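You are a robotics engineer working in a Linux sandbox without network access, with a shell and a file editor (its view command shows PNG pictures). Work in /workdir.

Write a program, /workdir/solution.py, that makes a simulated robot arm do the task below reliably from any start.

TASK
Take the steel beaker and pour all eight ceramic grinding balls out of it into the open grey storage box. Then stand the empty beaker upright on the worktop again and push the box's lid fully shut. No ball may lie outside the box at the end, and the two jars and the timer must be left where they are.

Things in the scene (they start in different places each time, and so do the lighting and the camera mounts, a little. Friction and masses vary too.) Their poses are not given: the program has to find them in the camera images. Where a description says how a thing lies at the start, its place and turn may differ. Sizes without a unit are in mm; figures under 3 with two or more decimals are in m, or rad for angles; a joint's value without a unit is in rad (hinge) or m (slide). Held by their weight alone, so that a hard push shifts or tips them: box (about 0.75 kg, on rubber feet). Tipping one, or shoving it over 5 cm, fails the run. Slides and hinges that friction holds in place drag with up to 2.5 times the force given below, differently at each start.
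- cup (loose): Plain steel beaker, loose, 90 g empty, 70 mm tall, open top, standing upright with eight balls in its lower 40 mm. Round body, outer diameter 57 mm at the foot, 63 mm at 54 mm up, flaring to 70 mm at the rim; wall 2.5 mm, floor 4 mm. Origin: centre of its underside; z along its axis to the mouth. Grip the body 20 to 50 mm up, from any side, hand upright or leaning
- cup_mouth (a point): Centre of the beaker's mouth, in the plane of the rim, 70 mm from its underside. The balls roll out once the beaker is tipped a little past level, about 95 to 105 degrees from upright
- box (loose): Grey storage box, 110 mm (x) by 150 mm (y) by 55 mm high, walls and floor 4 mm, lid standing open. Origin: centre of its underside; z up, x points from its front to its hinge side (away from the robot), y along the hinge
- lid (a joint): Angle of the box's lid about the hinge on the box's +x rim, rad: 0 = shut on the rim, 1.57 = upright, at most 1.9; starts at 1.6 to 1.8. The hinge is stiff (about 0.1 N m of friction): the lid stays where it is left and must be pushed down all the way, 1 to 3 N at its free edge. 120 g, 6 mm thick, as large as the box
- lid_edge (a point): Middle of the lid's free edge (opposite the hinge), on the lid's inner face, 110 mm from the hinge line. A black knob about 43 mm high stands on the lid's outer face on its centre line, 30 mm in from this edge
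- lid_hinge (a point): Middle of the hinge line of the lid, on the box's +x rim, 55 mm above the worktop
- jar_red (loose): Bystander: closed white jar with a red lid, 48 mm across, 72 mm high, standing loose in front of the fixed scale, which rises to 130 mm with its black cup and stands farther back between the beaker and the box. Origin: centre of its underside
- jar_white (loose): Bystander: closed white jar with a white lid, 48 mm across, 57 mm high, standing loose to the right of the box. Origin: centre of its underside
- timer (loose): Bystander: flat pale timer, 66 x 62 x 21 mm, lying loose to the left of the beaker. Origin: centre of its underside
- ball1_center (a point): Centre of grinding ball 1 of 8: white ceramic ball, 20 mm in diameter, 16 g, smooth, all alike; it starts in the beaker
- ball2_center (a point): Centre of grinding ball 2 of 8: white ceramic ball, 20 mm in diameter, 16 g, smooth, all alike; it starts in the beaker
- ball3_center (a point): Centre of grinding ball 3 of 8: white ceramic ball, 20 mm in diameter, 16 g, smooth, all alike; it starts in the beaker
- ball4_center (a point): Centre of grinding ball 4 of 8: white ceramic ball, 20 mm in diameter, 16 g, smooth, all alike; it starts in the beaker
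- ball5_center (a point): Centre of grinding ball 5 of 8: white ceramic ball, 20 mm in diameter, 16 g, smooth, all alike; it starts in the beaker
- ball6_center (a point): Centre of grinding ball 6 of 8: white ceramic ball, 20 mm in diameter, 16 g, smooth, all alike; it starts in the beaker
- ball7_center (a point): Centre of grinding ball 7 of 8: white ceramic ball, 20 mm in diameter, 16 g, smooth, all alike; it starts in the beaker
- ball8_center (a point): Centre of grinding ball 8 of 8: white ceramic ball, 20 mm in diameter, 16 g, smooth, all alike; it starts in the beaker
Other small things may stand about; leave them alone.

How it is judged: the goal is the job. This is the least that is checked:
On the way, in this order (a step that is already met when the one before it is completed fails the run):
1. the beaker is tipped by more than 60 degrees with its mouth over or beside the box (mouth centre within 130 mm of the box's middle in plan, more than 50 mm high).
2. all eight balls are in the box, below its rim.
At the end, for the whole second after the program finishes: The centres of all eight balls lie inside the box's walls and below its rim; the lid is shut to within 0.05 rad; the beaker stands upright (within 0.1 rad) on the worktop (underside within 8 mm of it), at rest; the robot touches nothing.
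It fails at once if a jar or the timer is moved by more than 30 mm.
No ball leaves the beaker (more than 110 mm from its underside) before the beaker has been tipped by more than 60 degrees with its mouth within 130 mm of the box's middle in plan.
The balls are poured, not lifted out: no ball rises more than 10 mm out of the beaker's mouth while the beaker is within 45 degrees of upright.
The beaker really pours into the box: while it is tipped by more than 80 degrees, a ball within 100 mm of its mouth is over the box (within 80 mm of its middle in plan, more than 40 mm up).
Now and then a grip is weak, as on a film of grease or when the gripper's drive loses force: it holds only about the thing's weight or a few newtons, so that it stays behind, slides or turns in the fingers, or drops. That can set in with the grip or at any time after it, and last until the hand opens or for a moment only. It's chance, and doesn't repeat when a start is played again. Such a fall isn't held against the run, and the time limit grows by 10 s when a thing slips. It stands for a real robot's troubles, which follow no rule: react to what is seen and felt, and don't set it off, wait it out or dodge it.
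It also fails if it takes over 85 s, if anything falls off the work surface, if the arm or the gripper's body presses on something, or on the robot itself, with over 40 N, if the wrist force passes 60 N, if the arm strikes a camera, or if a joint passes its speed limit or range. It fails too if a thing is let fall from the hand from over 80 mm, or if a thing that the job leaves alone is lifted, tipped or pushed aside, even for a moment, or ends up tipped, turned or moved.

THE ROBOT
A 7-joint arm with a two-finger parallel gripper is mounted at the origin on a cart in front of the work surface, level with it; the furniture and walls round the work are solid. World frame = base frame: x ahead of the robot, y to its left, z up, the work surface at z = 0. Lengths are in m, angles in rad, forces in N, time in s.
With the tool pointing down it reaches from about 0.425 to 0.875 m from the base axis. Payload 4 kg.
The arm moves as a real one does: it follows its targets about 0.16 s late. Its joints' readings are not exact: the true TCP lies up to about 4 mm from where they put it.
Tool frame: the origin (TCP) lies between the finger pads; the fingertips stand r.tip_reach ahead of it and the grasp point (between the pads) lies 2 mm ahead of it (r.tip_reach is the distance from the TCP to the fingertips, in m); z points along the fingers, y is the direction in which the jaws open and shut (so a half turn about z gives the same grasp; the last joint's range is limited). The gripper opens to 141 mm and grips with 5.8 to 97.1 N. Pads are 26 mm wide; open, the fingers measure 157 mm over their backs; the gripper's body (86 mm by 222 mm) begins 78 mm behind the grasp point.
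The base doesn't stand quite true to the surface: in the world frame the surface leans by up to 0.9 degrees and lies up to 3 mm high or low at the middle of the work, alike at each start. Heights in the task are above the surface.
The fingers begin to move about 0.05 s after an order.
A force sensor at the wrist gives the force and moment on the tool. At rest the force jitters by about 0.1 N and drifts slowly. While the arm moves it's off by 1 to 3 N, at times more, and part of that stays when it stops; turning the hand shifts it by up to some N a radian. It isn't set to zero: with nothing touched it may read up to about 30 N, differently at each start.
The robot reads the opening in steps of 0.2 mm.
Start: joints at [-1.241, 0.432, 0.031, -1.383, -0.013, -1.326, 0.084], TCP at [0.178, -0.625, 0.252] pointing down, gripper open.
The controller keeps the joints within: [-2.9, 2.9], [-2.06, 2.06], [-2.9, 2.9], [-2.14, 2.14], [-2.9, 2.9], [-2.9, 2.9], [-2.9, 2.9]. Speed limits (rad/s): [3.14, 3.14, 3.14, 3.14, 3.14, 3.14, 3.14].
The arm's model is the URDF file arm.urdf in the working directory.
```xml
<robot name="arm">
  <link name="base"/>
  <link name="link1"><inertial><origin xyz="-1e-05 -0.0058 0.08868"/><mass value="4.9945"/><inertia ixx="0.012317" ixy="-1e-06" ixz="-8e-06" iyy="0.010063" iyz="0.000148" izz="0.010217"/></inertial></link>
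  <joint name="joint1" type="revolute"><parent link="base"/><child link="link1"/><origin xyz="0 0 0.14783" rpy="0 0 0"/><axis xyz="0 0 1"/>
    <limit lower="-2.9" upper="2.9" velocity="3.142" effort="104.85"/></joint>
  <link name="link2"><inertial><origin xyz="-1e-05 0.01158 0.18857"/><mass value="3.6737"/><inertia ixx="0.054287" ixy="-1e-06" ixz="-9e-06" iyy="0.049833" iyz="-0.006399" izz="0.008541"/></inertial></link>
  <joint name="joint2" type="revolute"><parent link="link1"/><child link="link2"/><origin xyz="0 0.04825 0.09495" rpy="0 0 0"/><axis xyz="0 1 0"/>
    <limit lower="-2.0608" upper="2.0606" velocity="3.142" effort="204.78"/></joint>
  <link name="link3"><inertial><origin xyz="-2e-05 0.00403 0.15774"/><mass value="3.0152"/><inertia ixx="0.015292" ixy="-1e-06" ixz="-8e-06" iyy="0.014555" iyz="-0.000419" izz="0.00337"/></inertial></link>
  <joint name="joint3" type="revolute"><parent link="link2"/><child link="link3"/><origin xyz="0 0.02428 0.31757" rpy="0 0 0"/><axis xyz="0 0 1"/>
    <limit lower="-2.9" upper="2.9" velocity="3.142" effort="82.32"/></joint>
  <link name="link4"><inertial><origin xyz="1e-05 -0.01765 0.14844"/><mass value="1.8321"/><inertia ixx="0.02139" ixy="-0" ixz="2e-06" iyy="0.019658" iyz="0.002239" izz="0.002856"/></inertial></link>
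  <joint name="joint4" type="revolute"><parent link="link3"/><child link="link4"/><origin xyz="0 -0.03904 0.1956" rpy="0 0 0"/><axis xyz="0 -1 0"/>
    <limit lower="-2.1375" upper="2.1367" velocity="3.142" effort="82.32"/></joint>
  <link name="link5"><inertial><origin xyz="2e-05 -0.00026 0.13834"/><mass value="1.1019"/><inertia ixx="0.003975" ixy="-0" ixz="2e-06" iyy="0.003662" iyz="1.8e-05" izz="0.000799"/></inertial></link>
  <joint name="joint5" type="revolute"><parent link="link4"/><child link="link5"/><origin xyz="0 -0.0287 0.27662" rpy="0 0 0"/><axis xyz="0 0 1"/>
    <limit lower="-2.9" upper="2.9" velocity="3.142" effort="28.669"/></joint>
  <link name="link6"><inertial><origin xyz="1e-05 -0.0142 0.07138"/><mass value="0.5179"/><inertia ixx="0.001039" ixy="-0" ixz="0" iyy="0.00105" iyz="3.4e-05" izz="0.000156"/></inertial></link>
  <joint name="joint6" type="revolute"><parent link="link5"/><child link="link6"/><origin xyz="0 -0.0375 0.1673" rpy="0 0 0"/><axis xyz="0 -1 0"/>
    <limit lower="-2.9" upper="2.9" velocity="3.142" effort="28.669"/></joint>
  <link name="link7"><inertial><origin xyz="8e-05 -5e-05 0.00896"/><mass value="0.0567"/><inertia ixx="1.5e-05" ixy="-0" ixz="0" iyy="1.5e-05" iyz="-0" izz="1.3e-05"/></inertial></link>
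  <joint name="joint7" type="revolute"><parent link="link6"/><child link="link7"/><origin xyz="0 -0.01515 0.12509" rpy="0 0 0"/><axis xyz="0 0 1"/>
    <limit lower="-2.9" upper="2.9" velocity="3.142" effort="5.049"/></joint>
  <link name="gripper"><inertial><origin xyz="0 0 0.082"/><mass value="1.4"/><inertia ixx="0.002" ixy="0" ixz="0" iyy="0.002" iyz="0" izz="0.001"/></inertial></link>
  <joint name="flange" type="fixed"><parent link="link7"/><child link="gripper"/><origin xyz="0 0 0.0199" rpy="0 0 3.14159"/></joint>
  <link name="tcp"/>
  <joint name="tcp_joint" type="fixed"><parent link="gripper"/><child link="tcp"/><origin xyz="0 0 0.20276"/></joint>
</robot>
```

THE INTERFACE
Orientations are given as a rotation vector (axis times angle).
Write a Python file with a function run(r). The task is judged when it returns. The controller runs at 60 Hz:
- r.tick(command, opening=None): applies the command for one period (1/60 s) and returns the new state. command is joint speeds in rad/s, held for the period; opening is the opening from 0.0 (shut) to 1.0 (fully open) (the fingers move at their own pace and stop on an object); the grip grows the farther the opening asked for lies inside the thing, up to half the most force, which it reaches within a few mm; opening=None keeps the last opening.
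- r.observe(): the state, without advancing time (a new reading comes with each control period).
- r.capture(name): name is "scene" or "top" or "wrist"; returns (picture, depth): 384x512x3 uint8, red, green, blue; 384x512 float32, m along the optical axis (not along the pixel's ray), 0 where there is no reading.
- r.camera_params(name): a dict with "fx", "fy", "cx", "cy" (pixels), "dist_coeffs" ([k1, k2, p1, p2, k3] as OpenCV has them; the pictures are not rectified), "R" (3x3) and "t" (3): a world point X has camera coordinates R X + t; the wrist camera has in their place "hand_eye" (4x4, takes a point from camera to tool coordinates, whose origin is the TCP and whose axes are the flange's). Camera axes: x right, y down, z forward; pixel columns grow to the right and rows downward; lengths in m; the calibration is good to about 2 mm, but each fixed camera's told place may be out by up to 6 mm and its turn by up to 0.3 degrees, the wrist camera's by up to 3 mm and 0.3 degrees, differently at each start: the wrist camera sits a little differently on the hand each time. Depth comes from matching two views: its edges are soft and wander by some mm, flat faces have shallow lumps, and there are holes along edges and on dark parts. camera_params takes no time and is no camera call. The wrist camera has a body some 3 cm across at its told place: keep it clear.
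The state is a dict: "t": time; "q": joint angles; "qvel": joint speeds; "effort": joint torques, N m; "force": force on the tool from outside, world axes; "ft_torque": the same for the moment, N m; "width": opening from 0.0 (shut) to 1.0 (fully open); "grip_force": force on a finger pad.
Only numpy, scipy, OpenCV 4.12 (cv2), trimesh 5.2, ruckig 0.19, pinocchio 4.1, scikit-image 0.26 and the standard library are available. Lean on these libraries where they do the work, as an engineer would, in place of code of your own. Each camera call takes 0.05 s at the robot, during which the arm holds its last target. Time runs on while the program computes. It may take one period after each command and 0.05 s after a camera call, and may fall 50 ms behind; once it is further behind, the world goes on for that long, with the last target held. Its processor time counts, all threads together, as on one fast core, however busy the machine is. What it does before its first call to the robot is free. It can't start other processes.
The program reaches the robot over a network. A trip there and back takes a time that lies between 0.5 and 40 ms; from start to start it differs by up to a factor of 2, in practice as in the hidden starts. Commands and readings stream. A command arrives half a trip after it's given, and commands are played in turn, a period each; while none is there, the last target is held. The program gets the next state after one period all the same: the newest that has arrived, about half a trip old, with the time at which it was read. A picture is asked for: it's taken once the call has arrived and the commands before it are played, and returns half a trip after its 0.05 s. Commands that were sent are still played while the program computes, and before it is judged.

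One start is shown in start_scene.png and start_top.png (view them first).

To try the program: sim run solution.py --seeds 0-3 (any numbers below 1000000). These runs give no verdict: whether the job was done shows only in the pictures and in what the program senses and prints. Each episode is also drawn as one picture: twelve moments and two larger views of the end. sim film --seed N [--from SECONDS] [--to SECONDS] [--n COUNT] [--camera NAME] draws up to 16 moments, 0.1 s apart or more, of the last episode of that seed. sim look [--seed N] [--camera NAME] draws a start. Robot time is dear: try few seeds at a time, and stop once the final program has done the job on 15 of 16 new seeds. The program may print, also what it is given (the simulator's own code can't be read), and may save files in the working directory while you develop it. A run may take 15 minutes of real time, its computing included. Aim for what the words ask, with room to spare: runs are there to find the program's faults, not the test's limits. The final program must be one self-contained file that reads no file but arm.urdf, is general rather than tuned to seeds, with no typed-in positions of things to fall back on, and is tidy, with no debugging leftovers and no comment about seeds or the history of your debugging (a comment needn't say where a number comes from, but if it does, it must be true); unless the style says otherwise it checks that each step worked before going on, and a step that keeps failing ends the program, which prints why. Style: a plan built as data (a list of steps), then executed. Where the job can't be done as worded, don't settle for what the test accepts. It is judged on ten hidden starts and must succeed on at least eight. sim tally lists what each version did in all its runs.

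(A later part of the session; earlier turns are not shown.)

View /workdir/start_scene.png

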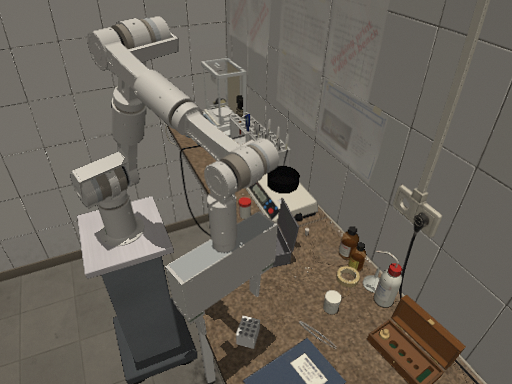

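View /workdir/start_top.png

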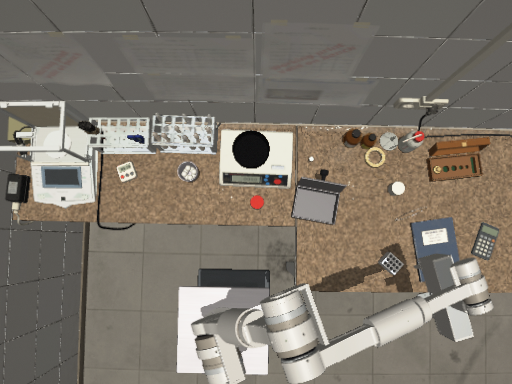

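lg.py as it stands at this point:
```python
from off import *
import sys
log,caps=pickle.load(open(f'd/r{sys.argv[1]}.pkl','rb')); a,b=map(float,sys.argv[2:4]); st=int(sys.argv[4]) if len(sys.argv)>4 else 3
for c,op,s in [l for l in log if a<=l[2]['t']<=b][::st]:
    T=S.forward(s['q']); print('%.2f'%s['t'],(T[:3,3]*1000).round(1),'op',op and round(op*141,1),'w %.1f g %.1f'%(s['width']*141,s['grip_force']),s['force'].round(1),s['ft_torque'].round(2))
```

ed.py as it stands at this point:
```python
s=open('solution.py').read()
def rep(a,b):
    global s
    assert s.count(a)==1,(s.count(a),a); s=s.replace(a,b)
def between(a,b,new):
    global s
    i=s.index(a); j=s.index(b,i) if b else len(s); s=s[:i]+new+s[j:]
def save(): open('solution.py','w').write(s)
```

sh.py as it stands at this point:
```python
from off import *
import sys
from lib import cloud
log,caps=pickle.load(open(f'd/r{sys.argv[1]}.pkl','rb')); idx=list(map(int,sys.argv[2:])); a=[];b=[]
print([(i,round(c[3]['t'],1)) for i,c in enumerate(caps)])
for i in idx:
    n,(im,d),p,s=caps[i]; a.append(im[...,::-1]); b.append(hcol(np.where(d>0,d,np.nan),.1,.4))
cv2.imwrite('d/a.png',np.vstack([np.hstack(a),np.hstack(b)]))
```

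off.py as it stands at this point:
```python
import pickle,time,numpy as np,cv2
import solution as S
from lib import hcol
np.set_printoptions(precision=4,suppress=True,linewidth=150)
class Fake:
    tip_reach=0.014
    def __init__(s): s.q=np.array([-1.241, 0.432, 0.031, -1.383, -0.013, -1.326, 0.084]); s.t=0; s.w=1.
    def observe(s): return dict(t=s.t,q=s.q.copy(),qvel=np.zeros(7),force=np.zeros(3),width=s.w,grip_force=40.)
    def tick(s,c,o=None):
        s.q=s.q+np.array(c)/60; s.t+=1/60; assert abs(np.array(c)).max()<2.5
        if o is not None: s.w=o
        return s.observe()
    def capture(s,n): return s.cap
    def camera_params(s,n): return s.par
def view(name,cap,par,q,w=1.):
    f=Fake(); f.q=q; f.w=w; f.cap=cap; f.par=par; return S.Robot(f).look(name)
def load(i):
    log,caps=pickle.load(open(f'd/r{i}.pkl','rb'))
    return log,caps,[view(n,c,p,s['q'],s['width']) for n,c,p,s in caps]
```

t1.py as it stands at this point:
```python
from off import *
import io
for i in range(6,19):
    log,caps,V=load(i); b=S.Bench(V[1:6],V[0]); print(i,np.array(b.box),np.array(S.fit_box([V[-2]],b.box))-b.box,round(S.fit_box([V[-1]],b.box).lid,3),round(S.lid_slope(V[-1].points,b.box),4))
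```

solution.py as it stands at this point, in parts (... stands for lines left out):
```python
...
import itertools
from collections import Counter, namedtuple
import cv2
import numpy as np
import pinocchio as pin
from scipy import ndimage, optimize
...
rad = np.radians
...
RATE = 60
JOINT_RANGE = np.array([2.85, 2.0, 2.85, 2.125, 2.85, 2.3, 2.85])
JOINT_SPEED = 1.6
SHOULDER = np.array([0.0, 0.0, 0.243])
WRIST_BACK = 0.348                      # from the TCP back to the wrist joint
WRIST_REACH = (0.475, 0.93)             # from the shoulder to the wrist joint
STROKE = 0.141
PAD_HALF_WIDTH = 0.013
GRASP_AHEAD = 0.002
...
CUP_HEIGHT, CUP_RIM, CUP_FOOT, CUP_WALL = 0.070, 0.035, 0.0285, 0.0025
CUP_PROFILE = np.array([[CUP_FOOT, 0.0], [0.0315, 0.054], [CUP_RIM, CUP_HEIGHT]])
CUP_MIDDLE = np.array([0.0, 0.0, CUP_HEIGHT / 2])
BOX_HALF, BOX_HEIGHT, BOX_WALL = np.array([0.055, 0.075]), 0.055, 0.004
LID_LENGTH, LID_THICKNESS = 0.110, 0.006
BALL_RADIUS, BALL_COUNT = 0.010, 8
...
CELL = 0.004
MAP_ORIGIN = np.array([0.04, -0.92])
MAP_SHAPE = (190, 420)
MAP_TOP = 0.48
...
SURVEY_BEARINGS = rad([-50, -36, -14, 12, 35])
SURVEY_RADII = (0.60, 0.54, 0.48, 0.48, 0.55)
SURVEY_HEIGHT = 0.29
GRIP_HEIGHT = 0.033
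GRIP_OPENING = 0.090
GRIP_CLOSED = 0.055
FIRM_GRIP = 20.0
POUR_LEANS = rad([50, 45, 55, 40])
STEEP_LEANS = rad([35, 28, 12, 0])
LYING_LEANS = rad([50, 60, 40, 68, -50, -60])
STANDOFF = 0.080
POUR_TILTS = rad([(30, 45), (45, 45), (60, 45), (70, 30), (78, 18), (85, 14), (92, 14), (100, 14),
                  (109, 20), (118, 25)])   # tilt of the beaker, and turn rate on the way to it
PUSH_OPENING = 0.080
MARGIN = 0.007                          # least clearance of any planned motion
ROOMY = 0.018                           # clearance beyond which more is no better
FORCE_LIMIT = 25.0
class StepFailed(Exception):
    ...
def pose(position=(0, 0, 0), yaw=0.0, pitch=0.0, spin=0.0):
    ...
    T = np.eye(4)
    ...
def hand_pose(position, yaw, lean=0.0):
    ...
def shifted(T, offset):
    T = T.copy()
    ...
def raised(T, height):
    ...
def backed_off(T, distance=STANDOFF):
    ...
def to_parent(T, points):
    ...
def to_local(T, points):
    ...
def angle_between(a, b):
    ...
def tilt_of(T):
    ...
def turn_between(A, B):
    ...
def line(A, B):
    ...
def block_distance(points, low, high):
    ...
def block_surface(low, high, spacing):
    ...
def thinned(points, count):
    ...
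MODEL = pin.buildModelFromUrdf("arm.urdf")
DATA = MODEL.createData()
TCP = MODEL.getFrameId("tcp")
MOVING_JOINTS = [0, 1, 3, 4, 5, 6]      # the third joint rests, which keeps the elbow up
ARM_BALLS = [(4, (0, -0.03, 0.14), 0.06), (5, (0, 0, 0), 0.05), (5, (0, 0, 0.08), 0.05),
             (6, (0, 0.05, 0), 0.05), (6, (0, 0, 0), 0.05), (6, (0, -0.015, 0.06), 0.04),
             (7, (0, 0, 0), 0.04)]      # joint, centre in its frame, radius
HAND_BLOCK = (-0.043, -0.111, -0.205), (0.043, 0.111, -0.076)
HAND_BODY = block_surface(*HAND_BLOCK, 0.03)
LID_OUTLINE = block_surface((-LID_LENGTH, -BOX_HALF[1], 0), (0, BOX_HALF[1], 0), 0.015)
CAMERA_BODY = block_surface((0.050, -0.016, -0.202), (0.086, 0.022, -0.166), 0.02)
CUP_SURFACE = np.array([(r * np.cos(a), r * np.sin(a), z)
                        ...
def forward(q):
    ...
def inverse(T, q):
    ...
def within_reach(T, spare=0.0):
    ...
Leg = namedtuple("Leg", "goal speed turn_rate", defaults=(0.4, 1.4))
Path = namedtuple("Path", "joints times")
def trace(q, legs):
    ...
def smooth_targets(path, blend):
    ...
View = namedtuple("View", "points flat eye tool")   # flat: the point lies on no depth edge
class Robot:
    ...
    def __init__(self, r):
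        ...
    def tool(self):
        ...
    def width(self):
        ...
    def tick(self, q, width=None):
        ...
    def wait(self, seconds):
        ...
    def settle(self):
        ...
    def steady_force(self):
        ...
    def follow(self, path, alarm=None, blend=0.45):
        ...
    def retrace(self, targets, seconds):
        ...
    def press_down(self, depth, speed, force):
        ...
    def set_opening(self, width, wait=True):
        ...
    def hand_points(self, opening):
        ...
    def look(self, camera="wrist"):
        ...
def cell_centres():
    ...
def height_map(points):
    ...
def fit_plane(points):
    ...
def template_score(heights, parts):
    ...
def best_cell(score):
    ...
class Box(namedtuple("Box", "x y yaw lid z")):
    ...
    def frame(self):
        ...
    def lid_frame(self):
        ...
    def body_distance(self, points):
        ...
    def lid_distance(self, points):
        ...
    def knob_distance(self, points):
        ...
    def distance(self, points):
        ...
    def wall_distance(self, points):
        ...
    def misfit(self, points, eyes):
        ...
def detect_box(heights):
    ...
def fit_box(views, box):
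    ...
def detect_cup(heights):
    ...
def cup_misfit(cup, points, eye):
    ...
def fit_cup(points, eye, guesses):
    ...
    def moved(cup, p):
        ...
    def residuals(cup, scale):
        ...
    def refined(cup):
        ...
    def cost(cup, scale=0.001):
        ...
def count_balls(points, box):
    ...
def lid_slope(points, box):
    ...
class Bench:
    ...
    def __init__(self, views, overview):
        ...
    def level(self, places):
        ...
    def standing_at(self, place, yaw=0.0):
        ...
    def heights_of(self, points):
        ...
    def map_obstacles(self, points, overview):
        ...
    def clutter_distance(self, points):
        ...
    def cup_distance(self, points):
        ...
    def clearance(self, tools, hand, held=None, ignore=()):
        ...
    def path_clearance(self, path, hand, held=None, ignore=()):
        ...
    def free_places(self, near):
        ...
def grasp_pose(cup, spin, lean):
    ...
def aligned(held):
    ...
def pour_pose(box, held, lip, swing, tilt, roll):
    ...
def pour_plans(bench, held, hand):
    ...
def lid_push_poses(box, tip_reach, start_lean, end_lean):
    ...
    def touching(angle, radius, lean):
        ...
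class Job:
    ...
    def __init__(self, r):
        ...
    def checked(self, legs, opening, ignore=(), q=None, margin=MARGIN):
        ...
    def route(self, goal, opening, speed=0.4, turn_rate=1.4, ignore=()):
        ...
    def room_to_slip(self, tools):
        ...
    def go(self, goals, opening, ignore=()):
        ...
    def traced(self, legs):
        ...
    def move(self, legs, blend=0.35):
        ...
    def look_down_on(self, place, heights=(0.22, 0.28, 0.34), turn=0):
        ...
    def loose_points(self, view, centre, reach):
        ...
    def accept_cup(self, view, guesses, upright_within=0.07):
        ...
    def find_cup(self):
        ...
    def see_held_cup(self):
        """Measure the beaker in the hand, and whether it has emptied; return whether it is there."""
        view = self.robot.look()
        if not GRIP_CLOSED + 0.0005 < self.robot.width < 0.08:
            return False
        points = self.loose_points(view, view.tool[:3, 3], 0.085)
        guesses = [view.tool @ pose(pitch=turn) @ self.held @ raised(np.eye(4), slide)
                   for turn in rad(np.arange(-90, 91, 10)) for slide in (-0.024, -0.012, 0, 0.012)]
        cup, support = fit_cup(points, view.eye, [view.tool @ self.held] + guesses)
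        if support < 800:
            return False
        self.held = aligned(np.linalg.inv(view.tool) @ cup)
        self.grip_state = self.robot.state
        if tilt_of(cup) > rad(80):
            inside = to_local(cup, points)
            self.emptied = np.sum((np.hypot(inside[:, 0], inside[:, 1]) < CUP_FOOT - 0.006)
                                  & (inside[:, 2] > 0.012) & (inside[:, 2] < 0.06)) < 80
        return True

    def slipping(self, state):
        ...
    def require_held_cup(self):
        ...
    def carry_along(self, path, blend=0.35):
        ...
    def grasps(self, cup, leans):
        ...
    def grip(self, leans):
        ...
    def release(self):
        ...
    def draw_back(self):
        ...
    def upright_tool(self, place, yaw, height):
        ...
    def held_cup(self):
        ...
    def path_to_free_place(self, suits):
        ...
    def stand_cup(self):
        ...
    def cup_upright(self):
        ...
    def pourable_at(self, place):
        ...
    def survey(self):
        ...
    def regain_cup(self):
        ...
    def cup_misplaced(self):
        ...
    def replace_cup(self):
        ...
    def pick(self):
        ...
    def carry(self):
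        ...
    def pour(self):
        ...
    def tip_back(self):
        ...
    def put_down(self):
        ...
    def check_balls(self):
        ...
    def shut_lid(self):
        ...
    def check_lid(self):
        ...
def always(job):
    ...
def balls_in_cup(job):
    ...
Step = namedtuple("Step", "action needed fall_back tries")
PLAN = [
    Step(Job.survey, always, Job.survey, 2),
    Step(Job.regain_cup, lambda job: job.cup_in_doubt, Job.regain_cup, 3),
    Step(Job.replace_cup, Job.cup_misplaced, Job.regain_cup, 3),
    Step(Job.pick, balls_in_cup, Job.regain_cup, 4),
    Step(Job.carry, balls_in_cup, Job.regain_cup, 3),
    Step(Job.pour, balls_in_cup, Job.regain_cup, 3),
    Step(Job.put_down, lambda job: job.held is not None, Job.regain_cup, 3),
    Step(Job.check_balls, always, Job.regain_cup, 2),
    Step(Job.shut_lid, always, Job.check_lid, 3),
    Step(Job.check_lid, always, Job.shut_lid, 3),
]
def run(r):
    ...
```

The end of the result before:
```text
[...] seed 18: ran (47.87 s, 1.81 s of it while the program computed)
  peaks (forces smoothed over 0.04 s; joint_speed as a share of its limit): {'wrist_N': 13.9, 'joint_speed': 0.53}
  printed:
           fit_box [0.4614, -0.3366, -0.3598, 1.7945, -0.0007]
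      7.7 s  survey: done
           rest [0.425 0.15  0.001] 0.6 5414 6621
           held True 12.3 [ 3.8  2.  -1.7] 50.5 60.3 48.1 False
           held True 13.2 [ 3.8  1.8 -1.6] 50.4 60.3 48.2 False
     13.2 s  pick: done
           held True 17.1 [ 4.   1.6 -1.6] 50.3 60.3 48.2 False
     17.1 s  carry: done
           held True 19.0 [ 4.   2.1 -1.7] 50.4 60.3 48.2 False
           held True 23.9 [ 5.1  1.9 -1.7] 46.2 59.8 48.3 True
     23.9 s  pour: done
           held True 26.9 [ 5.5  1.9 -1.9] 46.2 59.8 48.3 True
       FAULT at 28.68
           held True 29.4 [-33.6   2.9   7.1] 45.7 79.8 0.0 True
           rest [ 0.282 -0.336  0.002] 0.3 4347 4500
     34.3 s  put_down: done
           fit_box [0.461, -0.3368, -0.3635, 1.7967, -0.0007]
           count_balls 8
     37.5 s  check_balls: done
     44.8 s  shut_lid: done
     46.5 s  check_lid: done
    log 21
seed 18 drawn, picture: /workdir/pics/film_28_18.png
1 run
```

```bash
cd /workdir; export OPENBLAS_NUM_THREADS=1; python lg.py 20 11.7 13.1 3; python - <<'E'
from ed import *
rep("if not GRIP_CLOSED + 0.0005 < self.robot.width < 0.08:","if not GRIP_CLOSED + 0.0005 < self.robot.width < 2 * CUP_RIM + 0.003:")
rep('''        if support < 800:
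''','''        if support < 800 or np.linalg.norm(to_local(cup, view.tool[:3, 3]) - CUP_MIDDLE) > 0.05:
''')
save()
E
mk(){ cat solution.py harness.py inject.py > f$1.py; echo "FAULT=($2)" >> f$1.py; }
mk A "lambda j: j.robot.tool[1,3]<0.0,3,0.5"
mk B "lambda j: j.robot.tool[2,3]<0.05,12,1.5"
mk C "lambda j: j.emptied and not j.pour_cups and j.robot.tool[2,3]<0.105 and tilt_of(j.held_cup())<rad(27),20,0.5"
sim run fA.py --seeds 19; sim run fB.py --seeds 20; sim run fC.py --seeds 21-22
```

```text
11.70 [459.6 201.   38.1] op 55.0 w 81.3 g 0.0 [ 7.1  0.1 -2.9] [ 0.95 -0.   -0.29]
11.75 [459.5 201.1  38.1] op 55.0 w 74.6 g 0.0 [ 7.2  0.2 -2.8] [ 0.96  0.   -0.28]
11.80 [459.5 201.3  38. ] op 55.0 w 67.6 g 0.5 [ 6.5  0.5 -3.1] [ 1.   -0.02 -0.24]
11.85 [459.6 201.1  38.1] op 55.0 w 60.9 g 36.1 [ 6.3 -0.3 -2.7] [ 0.99  0.1  -0.4 ]
11.90 [459.7 200.9  38.1] op 55.0 w 60.7 g 47.9 [ 6.8  0.7 -1.8] [ 0.88  0.11 -0.39]
11.95 [459.8 200.7  38.1] op 55.0 w 60.7 g 47.8 [ 7.1  1.  -1.7] [ 0.88  0.05 -0.32]
12.00 [459.8 200.6  38.1] op 55.0 w 60.7 g 47.9 [ 7.   0.7 -1.7] [ 0.94  0.05 -0.33]
12.11 [460.  200.3  38.1] op 55.0 w 60.7 g 47.9 [ 7.1  0.6 -1.7] [ 0.92  0.05 -0.33]
12.16 [460.  200.2  38.1] op 55.0 w 60.7 g 47.9 [ 7.1  0.9 -1.6] [ 0.92  0.06 -0.32]
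12.21 [460.  200.1  38.1] op 55.0 w 60.7 g 47.9 [ 7.1  0.5 -1.7] [ 0.91  0.11 -0.32]
12.26 [460.  200.1  38.1] op 55.0 w 60.7 g 47.9 [ 6.9  1.  -1.5] [ 0.9   0.13 -0.33]
12.31 [460.  200.   38.1] op 55.0 w 60.7 g 47.9 [ 7.1  0.8 -1.4] [ 0.89  0.14 -0.35]
12.36 [460.1 200.   38.1] op 55.0 w 60.7 g 47.9 [ 6.8  0.8 -1.5] [ 0.88  0.14 -0.34]
12.41 [460.1 200.   38.1] op 55.0 w 60.7 g 47.9 [ 7.1  0.7 -2.1] [ 1.02  0.07 -0.3 ]
12.46 [459.9 199.9  38.5] op 55.0 w 60.7 g 48.0 [ 7.2  0.3 -6.7] [ 1.5   0.01 -0.31]
12.51 [459.7 199.6  41. ] op 55.0 w 60.7 g 48.0 [ 6.7  0.4 -5.5] [ 1.39 -0.03 -0.28]
12.56 [459.6 199.2  44.6] op 55.0 w 60.5 g 20.4 [ 6.3  0.9 -4. ] [ 1.22 -0.01 -0.29]
12.61 [459.4 198.9  48.3] op 55.0 w 60.9 g 6.7 [ 6.3 -0.  -3.7] [ 1.19 -0.   -0.27]
12.66 [459.3 199.   51.1] op 55.0 w 60.7 g 48.2 [ 6.2  0.8 -4.7] [ 1.39  0.01 -0.32]
12.71 [459.2 198.9  53.5] op 55.0 w 60.7 g 48.1 [ 6.7  0.3 -4.2] [ 1.29  0.03 -0.33]
12.76 [459.2 198.7  55.2] op 55.0 w 60.7 g 48.1 [ 7.1  0.4 -4.2] [ 1.27 -0.03 -0.27]
12.81 [459.1 198.8  56.1] op 55.0 w 60.7 g 48.1 [ 7.   0.4 -4.6] [ 1.3  -0.01 -0.29]
12.86 [459.2 199.1  56.7] op 55.0 w 60.7 g 48.1 [ 7.4  0.7 -5.2] [ 1.32 -0.   -0.29]
12.91 [459.4 199.2  57.1] op 55.0 w 60.7 g 48.1 [ 7.4  0.3 -4.7] [ 1.3  -0.03 -0.28]
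12.96 [459.5 199.3  57.4] op 55.0 w 60.7 g 48.1 [ 7.1  0.5 -5. ] [ 1.33 -0.02 -0.3 ]
13.06 [459.7 199.6  57.7] op 55.0 w 60.7 g 48.1 [ 7.3  0.2 -4.9] [ 1.3  -0.03 -0.28]
seed 19: ran (58.42 s, 2.12 s of it while the program computed)
  peaks (forces smoothed over 0.04 s; joint_speed as a share of its limit): {'wrist_N': 12.81, 'joint_speed': 0.54}
  printed:
           fit_box [0.4664, -0.3967, -0.3656, 1.6733, 0.0018]
      7.9 s  survey: done
           rest [0.528 0.195 0.002] 0.8 5301 6611
           held True 12.3 [ 4.7 -0.3 -1.3] 50.8 61.1 48.4 False
           held True 13.3 [ 4.4 -0.  -0.9] 50.6 61.1 48.5 False
     13.3 s  pick: done
       FAULT at 15.04
           held True 16.2 [-2.8  0.5  7.7] 52.1 62.6 47.5 False
     16.2 s  carry: the beaker slipped by 12 mm and 2 degrees
           held True 16.3 [-3.1  0.6  7.8] 52.1 62.6 47.5 False
           held True 17.9 [ 0.1 -0.2 10.1] 57.6 60.9 48.8 False
           held True 18.7 [ 0.4 -0.4 10. ] 57.5 60.9 48.8 False
           rest [0.461 0.054 0.004] 0.8 5785 6455
     22.3 s  regain_cup: done
           rest [0.462 0.053 0.003] 0.9 5293 6497
           held True 25.7 [ 4.7 -0.3 -2.2] 50.3 60.9 48.1 False
           held True 26.7 [ 5.7  0.1 -1.9] 51.4 59.8 48.0 False
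     26.7 s  pick: done
           held True 30.0 [ 5.3 -0.1 -1.7] 51.5 59.8 48.0 False
     30.0 s  carry: done
           held True 32.0 [ 5.5 -0.1 -1.9] 51.8 59.8 48.0 False
           held True 36.8 [ 6.6 -0.1 -2.3] 51.5 59.8 48.5 True
     36.8 s  pour: done
           held True 39.7 [ 6.2 -0.2 -2. ] 51.5 59.8 48.5 True
           held True 42.1 [ 6.4 -0.1 -2.4] 51.5 59.8 48.5 True
           rest [ 0.241 -0.339  0.005] 1.0 5833 6180
     45.1 s  put_down: done
           fit_box [0.4676, -0.396, -0.3752, 1.6621, 0.0018]
           count_balls 8
     48.1 s  check_balls: done
     55.8 s  shut_lid: done
     57.0 s  check_lid: done
    log 22
seed 19 drawn, picture: /workdir/pics/film_29_19.png
1 run
seed 20: ran (54.49 s, 2.1 s of it while the program computed)
  peaks (forces smoothed over 0.04 s; joint_speed as a share of its limit): {'wrist_N': 13.33, 'joint_speed': 0.53}
  printed:
           fit_box [0.369, -0.3701, -0.114, 1.6876, 0.0004]
      7.6 s  survey: done
           rest [0.516 0.113 0.002] 0.6 5594 6657
           held True 12.2 [ 4.6  1.5 -2.2] 51.1 60.5 48.1 False
       FAULT at 12.23
           held True 12.9 [ 5.2  1.1 -2.6] 50.9 72.4 0.0 False
     12.9 s  pick: the grip has gone weak
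           held True 13.0 [ 5.2  1.  -2.7] 51.1 72.4 0.0 False
           rest [0.515 0.11  0.002] 0.6 5670 6681
     16.0 s  regain_cup: done
           rest [0.515 0.111 0.001] 0.3 5397 6666
           held True 19.3 [ 5.3  1.6 -3. ] 50.8 60.3 48.1 False
           held True 20.3 [ 5.1  1.7 -2.8] 50.5 60.3 48.2 False
     20.3 s  pick: done
           held True 24.3 [ 5.5  1.6 -3. ] 50.4 60.3 48.2 False
     24.3 s  carry: done
           held True 26.4 [ 5.4  1.5 -3. ] 50.6 60.3 48.2 False
           held True 31.0 [ 6.7  1.5 -3.3] 49.0 59.8 48.3 True
     31.0 s  pour: done
           held True 34.1 [ 6.5  1.6 -3.2] 48.8 59.8 48.4 True
           held True 37.2 [ 6.3  1.5 -3.3] 49.0 59.8 48.4 True
           rest [ 0.581 -0.38   0.001] 0.5 6392 6661
     40.9 s  put_down: done
           fit_box [0.3682, -0.3717, -0.1193, 1.6938, 0.0004]
           count_balls 8
     44.1 s  check_balls: done
     51.7 s  shut_lid: done
     53.1 s  check_lid: done
    log 23
seed 20 drawn, picture: /workdir/pics/film_30_20.png
1 run
seed 21: ran (58.29 s, 2.27 s of it while the program computed)
  peaks (forces smoothed over 0.04 s; joint_speed as a share of its limit): {'wrist_N': 5.09, 'joint_speed': 0.55}
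  printed:
           fit_box [0.3988, -0.3875, -0.3534, 1.7315, 0.002]
      7.6 s  survey: done
           rest [0.533 0.257 0.002] 1.0 2348 4955
           held True 12.2 [-0.6  2.  -5. ] 14.7 66.8 48.5 False
           held True 13.2 [-0.7  1.8 -5.6] 15.2 66.8 48.6 False
           held True 14.3 [-0.6  1.8 -5.5] 15.1 66.8 48.6 False
           rest [0.521 0.24  0.003] 1.8 2365 4983
     17.9 s  replace_cup: done
           rest [0.522 0.241 0.003] 0.7 5433 6624
           held True 22.3 [ 6.1  1.8 -3. ] 51.3 60.5 6.6 False
           held True 22.8 [ 6.4  1.8 -2.3] 50.5 60.7 4.9 False
     22.8 s  pick: the grip has gone weak
           held True 22.9 [ 6.2  1.7 -2.2] 50.4 60.7 4.9 False
           rest [0.522 0.238 0.004] 0.1 5447 6589
     26.1 s  regain_cup: done
           rest [0.522 0.238 0.003] 0.5 5299 6593
           held True 29.2 [ 5.2  1.8 -2.6] 50.7 60.3 48.2 False
           held True 30.1 [ 4.8  1.7 -2.3] 50.6 60.3 48.3 False
     30.1 s  pick: done
           held True 34.1 [ 5.2  1.9 -2.3] 50.2 60.3 48.3 False
     34.1 s  carry: done
           held True 36.3 [ 5.3  1.8 -2.5] 50.6 60.3 48.3 False
           held True 40.7 [ 6.5  1.8 -2.8] 49.0 60.0 48.5 True
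     40.7 s  pour: done
           held True 43.6 [ 6.3  1.8 -2.6] 48.8 60.0 48.5 True
       FAULT at 45.37
           held False 46.1 [ 6.3  1.8 -2.6] 48.8 65.7 0.0 True
     46.1 s  put_down: the beaker has left the hand
           held False 46.1 [ 6.3  1.8 -2.6] 48.8 58.1 0.0 True
           rest [ 0.21  -0.432  0.001] 21.6 84 121
           rest [ 0.245 -0.41   0.031] 84.9 2663 3012
     51.5 s  regain_cup: done
           rest [ 0.246 -0.411  0.031] 84.3 4616 6694
           held True 55.2 [ 34.2  -5.1 -22.2] 51.6 60.9 48.0 True
           held True 56.2 [ 26.3   0.5 -10.6] 62.2 60.9 48.0 True
     56.2 s  replace_cup: the beaker slipped by 15 mm and 14 degrees
           held True 56.3 [25.5  1.  -9.9] 62.8 60.9 48.0 True
     56.3 s  regain_cup: there is no free place for the beaker
           held True 56.6 [ 25.1   0.7 -10.2] 62.4 60.9 48.0 True
     56.6 s  regain_cup: there is no free place for the beaker
           held True 56.8 [ 24.7   1.1 -10. ] 62.4 60.9 48.0 True
     56.8 s  regain_cup: there is no free place for the beaker
    Giving up: regain_cup failed 3 times, last because there is no free place for the beaker.
    log 25
seed 22: ran (63.51 s, 2.08 s of it while the program computed)
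  peaks (forces smoothed over 0.04 s; joint_speed as a share of its limit): {'wrist_N': 11.58, 'joint_speed': 0.51}
  printed:
           fit_box [0.438, -0.3632, -0.0381, 1.7028, -0.0003]
      7.5 s  survey: done
           rest [ 0.545  0.328 -0.002] 1.3 2614 5262
     13.6 s  replace_cup: the fingers have no firm hold of the beaker
           rest [ 0.547  0.326 -0.001] 1.1 2430 5074
     13.7 s  regain_cup: done
           rest [ 0.547  0.322 -0.002] 1.2 2387 4949
           held True 16.8 [ 0.8  2.3 -6.1] 14.8 66.1 48.5 False
           held True 17.8 [ 0.6  2.4 -5.1] 14.4 66.1 48.5 False
           held True 19.0 [ 0.7  2.5 -5.2] 14.2 66.1 48.5 False
           rest [ 0.522  0.3   -0.001] 1.5 2605 5226
     22.7 s  replace_cup: done
           rest [0.524 0.301 0.001] 0.2 5421 6594
           held True 26.9 [ 3.   1.7 -1.9] 51.4 61.1 48.2 False
           held True 27.8 [ 3.2  1.5 -2.1] 51.2 61.1 48.3 False
     27.8 s  pick: done
           held True 32.7 [ 3.2  2.2 -2. ] 51.1 61.1 48.3 False
     32.7 s  carry: done
           held True 34.6 [ 3.7  1.8 -2.1] 50.8 61.1 48.3 False
           held True 39.9 [ 4.6  2.  -1.8] 46.5 60.7 48.3 True
     39.9 s  pour: done
           held True 43.0 [ 4.2  1.9 -1.7] 46.7 60.7 48.4 True
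       FAULT at 44.65
           held False 45.6 [ 4.2  1.9 -1.7] 46.7 55.3 0.0 True
     45.6 s  put_down: the beaker has left the hand
           held False 45.6 [ 4.2  1.9 -1.7] 46.7 55.1 0.0 True
           rest [ 0.218 -0.326  0.025] 58.8 469 2312
     47.8 s  regain_cup: done
           rest [ 0.188 -0.36   0.003] 0.2 3732 3905
     50.1 s  replace_cup: the beaker is not where it was seen
           rest [ 0.189 -0.36   0.003] 0.6 3740 3844
     50.2 s  regain_cup: done
           fit_box [0.4388, -0.3645, -0.0412, 1.6994, -0.0003]
           count_balls 8
     53.1 s  check_balls: done
     60.6 s  shut_lid: done
     62.1 s  check_lid: done
    log 24
seed 21 drawn, picture: /workdir/pics/film_32_21.png
seed 22 drawn, picture: /workdir/pics/film_32_22.png
2 run
```

```bash
cd /workdir; export OPENBLAS_NUM_THREADS=1; python sh.py 25 -8 -7 -6 -5 -4; python lg.py 25 53.5 56.3 8; cat > t1.py <<'E'
from off import *
for i in (25,24):
  log,caps,V=load(i); j=S.Job(Fake()); j.bench=b=S.Bench(V[1:6],V[0]); j.robot.q=caps[5][3]['q']; print(b.cup[:3,3])
  hand=j.robot.hand_points(.09)
  for le in (50,):
    for sp in range(-66,-20,4):
        T=S.grasp_pose(b.cup,np.radians(sp),np.radians(le)); P=S.to_parent(T,hand)
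        print(sp,int(S.within_reach(T,.005)),int(S.within_reach(S.backed_off(T),.003)),(1000*b.clearance([T,S.backed_off(T),S.raised(T,.06)],hand,ignore=['cup'])).round(),P[b.clutter_distance(P).argmin()],S.inverse(T,j.robot.q))
E
python t1.py
```

View /workdir/d/a.png

```text
[(0, 0.0), (1, 1.8), (2, 3.5), (3, 4.7), (4, 6.1), (5, 7.5), (6, 10.4), (7, 12.2), (8, 13.1), (9, 14.2), (10, 17.9), (11, 20.1), (12, 22.3), (13, 22.7), (14, 22.8), (15, 26.0), (16, 27.0), (17, 29.1), (18, 30.1), (19, 34.1), (20, 36.2), (21, 40.6), (22, 43.5), (23, 46.0), (24, 46.1), (25, 48.1), (26, 51.4), (27, 53.3), (28, 55.1), (29, 56.1), (30, 56.2), (31, 56.3), (32, 56.6)]
53.50 [ 310.6 -416.9  108.1] op 90.0 w 89.9 g 0.0 [-4.2  3.1 -0.5] [-0.09 -0.72  0.06]
53.63 [ 312.  -416.2  107.6] op 90.0 w 89.9 g 0.0 [-3.7  3.2  0.5] [-0.12 -0.71  0.08]
53.77 [ 311.5 -413.9  101.3] op 90.0 w 89.9 g 0.0 [-4.8  2.6 -0.3] [-0.07 -0.74  0.07]
53.90 [ 308.4 -411.6   90. ] op 90.0 w 89.9 g 0.0 [-3.8  3.6  0.2] [-0.05 -0.72  0.05]
54.03 [ 300.9 -412.2   75.6] op 90.0 w 89.9 g 0.0 [-3.4  3.1 -0.3] [-0.08 -0.71  0.05]
54.17 [ 291.6 -414.    60.8] op 90.0 w 89.9 g 0.0 [-4.5  3.4 -0.6] [-0.07 -0.72  0.06]
54.30 [ 283.8 -415.    47.2] op 90.0 w 89.9 g 0.0 [-4.4  3.2 -0.9] [-0.06 -0.74  0.06]
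54.43 [ 280.5 -414.6   39.1] op 90.0 w 89.9 g 0.0 [-3.8  2.9 -0.8] [-0.05 -0.7   0.04]
54.57 [ 280.3 -414.5   37. ] op 90.0 w 89.9 g 0.0 [-4.1  2.9 -0.5] [-0.06 -0.72  0.05]
54.70 [ 280.2 -414.5   36.7] op 55.0 w 89.9 g 0.0 [-4.2  3.1 -0.2] [-0.07 -0.72  0.06]
54.83 [ 280.1 -414.5   36.6] op 55.0 w 79.1 g 0.0 [-4.   3.3 -0.2] [-0.06 -0.72  0.06]
54.97 [ 280.2 -414.4   36.5] op 55.0 w 61.1 g 49.1 [-4.1  2.9 -0.2] [-0.08 -0.72  0.08]
55.10 [ 280.3 -414.3   36.5] op 55.0 w 60.9 g 48.0 [-4.3  3.2  0.1] [-0.09 -0.68  0.07]
55.33 [ 280.5 -414.2   36.5] op 55.0 w 60.9 g 48.0 [-4.3  3.1  0.1] [-0.11 -0.66  0.07]
55.47 [ 280.5 -414.1   36.5] op 55.0 w 60.9 g 48.0 [-4.3  3.1 -0. ] [-0.11 -0.66  0.07]
55.60 [ 279.9 -413.6   37. ] op 55.0 w 60.9 g 48.0 [-3.3  3.2 -2.1] [-0.03 -0.89  0.05]
55.73 [ 278.4 -412.6   44.4] op 55.0 w 60.9 g 48.0 [-3.9  4.5 -0.4] [-0.05 -0.81  0.04]
55.87 [ 279.6 -413.5   52.3] op 55.0 w 60.9 g 48.0 [-4.6  3.  -0.6] [-0.09 -0.8   0.05]
56.00 [ 280.  -413.7   55.3] op 55.0 w 60.9 g 48.0 [-3.9  3.1 -1.7] [-0.09 -0.83  0.07]
[0.532  0.256  0.0003]
-66 1 1 [ 0. 25. 17.] [0.6203 0.3305 0.1164] [ 0.8969  0.7964  0.0307 -1.7324 -0.804  -1.2636  2.5938]
-62 1 1 [ 1. 31. 22.] [0.6149 0.3365 0.1164] [ 0.9066  0.7752  0.0307 -1.7848 -0.8527 -1.2184  2.5927]
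-58 1 1 [ 3. 30. 27.] [0.5645 0.2889 0.0253] [ 0.9146  0.754   0.0307 -1.8373 -0.905  -1.1735  2.5948]
-54 1 1 [ 3. 29. 32.] [0.5621 0.2911 0.0253] [ 0.9206  0.733   0.0307 -1.8899 -0.9614 -1.1293  2.6001]
-50 1 1 [ 4. 32. 33.] [0.565  0.2867 0.0353] [ 0.9244  0.7122  0.0307 -1.9423 -1.0225 -1.0859  2.6089]
-46 1 1 [ 2. 36. 34.] [0.5766 0.2746 0.0356] [ 0.9256  0.6918  0.0307 -1.9944 -1.0891 -1.0437  2.6213]
-42 1 1 [ 2. 40. 35.] [0.5752 0.2777 0.0356] [ 0.9239  0.6717  0.0307 -2.046  -1.1618 -1.003   2.6376]
-38 1 1 [ 3. 46. 36.] [0.5669 0.2858 0.0256] [ 0.9188  0.6521  0.0307 -2.0966 -1.2412 -0.9643  2.6578]
-34 1 1 [ 1. 52. 36.] [0.5717 0.2835 0.0356] None
-30 1 1 [ 2. 56. 37.] [0.5697 0.2862 0.0356] None
-26 0 0 [ 1. 53. 38.] [0.5675 0.2888 0.0356] None
-22 0 0 [ 1. 51. 39.] [0.5651 0.2911 0.0356] None
[ 0.544   0.332  -0.0016]
-66 1 1 [0. 0. 3.] [0.5604 0.4999 0.0983] [ 0.9524  0.8886  0.0308 -1.5258 -0.749  -1.3687  2.5374]
-62 1 1 [0. 0. 3.] [0.5579 0.4831 0.0817] [ 0.9627  0.8653  0.0308 -1.5817 -0.792  -1.3193  2.5312]
-58 1 1 [0. 0. 0.] [0.5604 0.5152 0.0983] [ 0.9717  0.8421  0.0308 -1.6376 -0.8377 -1.27    2.5276]
-54 1 1 [0. 9. 0.] [0.5592 0.4999 0.0817] [ 0.9791  0.8191  0.0308 -1.6934 -0.8866 -1.221   2.5269]
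-50 1 1 [ 0. 14.  5.] [0.5474 0.5006 0.0817] [ 0.9847  0.7963  0.0308 -1.7491 -0.9393 -1.1725  2.5293]
-46 1 1 [ 0. 13.  8.] [0.5357 0.5004 0.0817] [ 0.9882  0.7738  0.0308 -1.8044 -0.9964 -1.1246  2.535 ]
-42 1 1 [ 0. 14. 12.] [0.5386 0.4862 0.0651] [ 0.9895  0.7518  0.0308 -1.8591 -1.0584 -1.0778  2.5441]
-38 1 1 [ 0. 19. 15.] [0.5279 0.4854 0.0651] [ 0.9882  0.7301  0.0308 -1.9132 -1.126  -1.0323  2.557 ]
-34 1 1 [ 0. 23. 16.] [0.5172 0.4839 0.0651] [ 0.9836  0.7091  0.0308 -1.9662 -1.2003 -0.9884  2.5739]
-30 1 1 [ 0. 29. 21.] [0.5067 0.4817 0.0651] [ 0.9758  0.6887  0.0308 -2.018  -1.2814 -0.9465  2.5947]
-26 1 1 [ 0. 30. 24.] [0.4963 0.4787 0.0651] [ 0.9643  0.6689  0.0308 -2.0682 -1.37   -0.907   2.6195]
-22 1 1 [ 0. 36. 25.] [0.4862 0.4751 0.0651] [ 0.9484  0.6501  0.0308 -2.1164 -1.467  -0.8704  2.6484]
```

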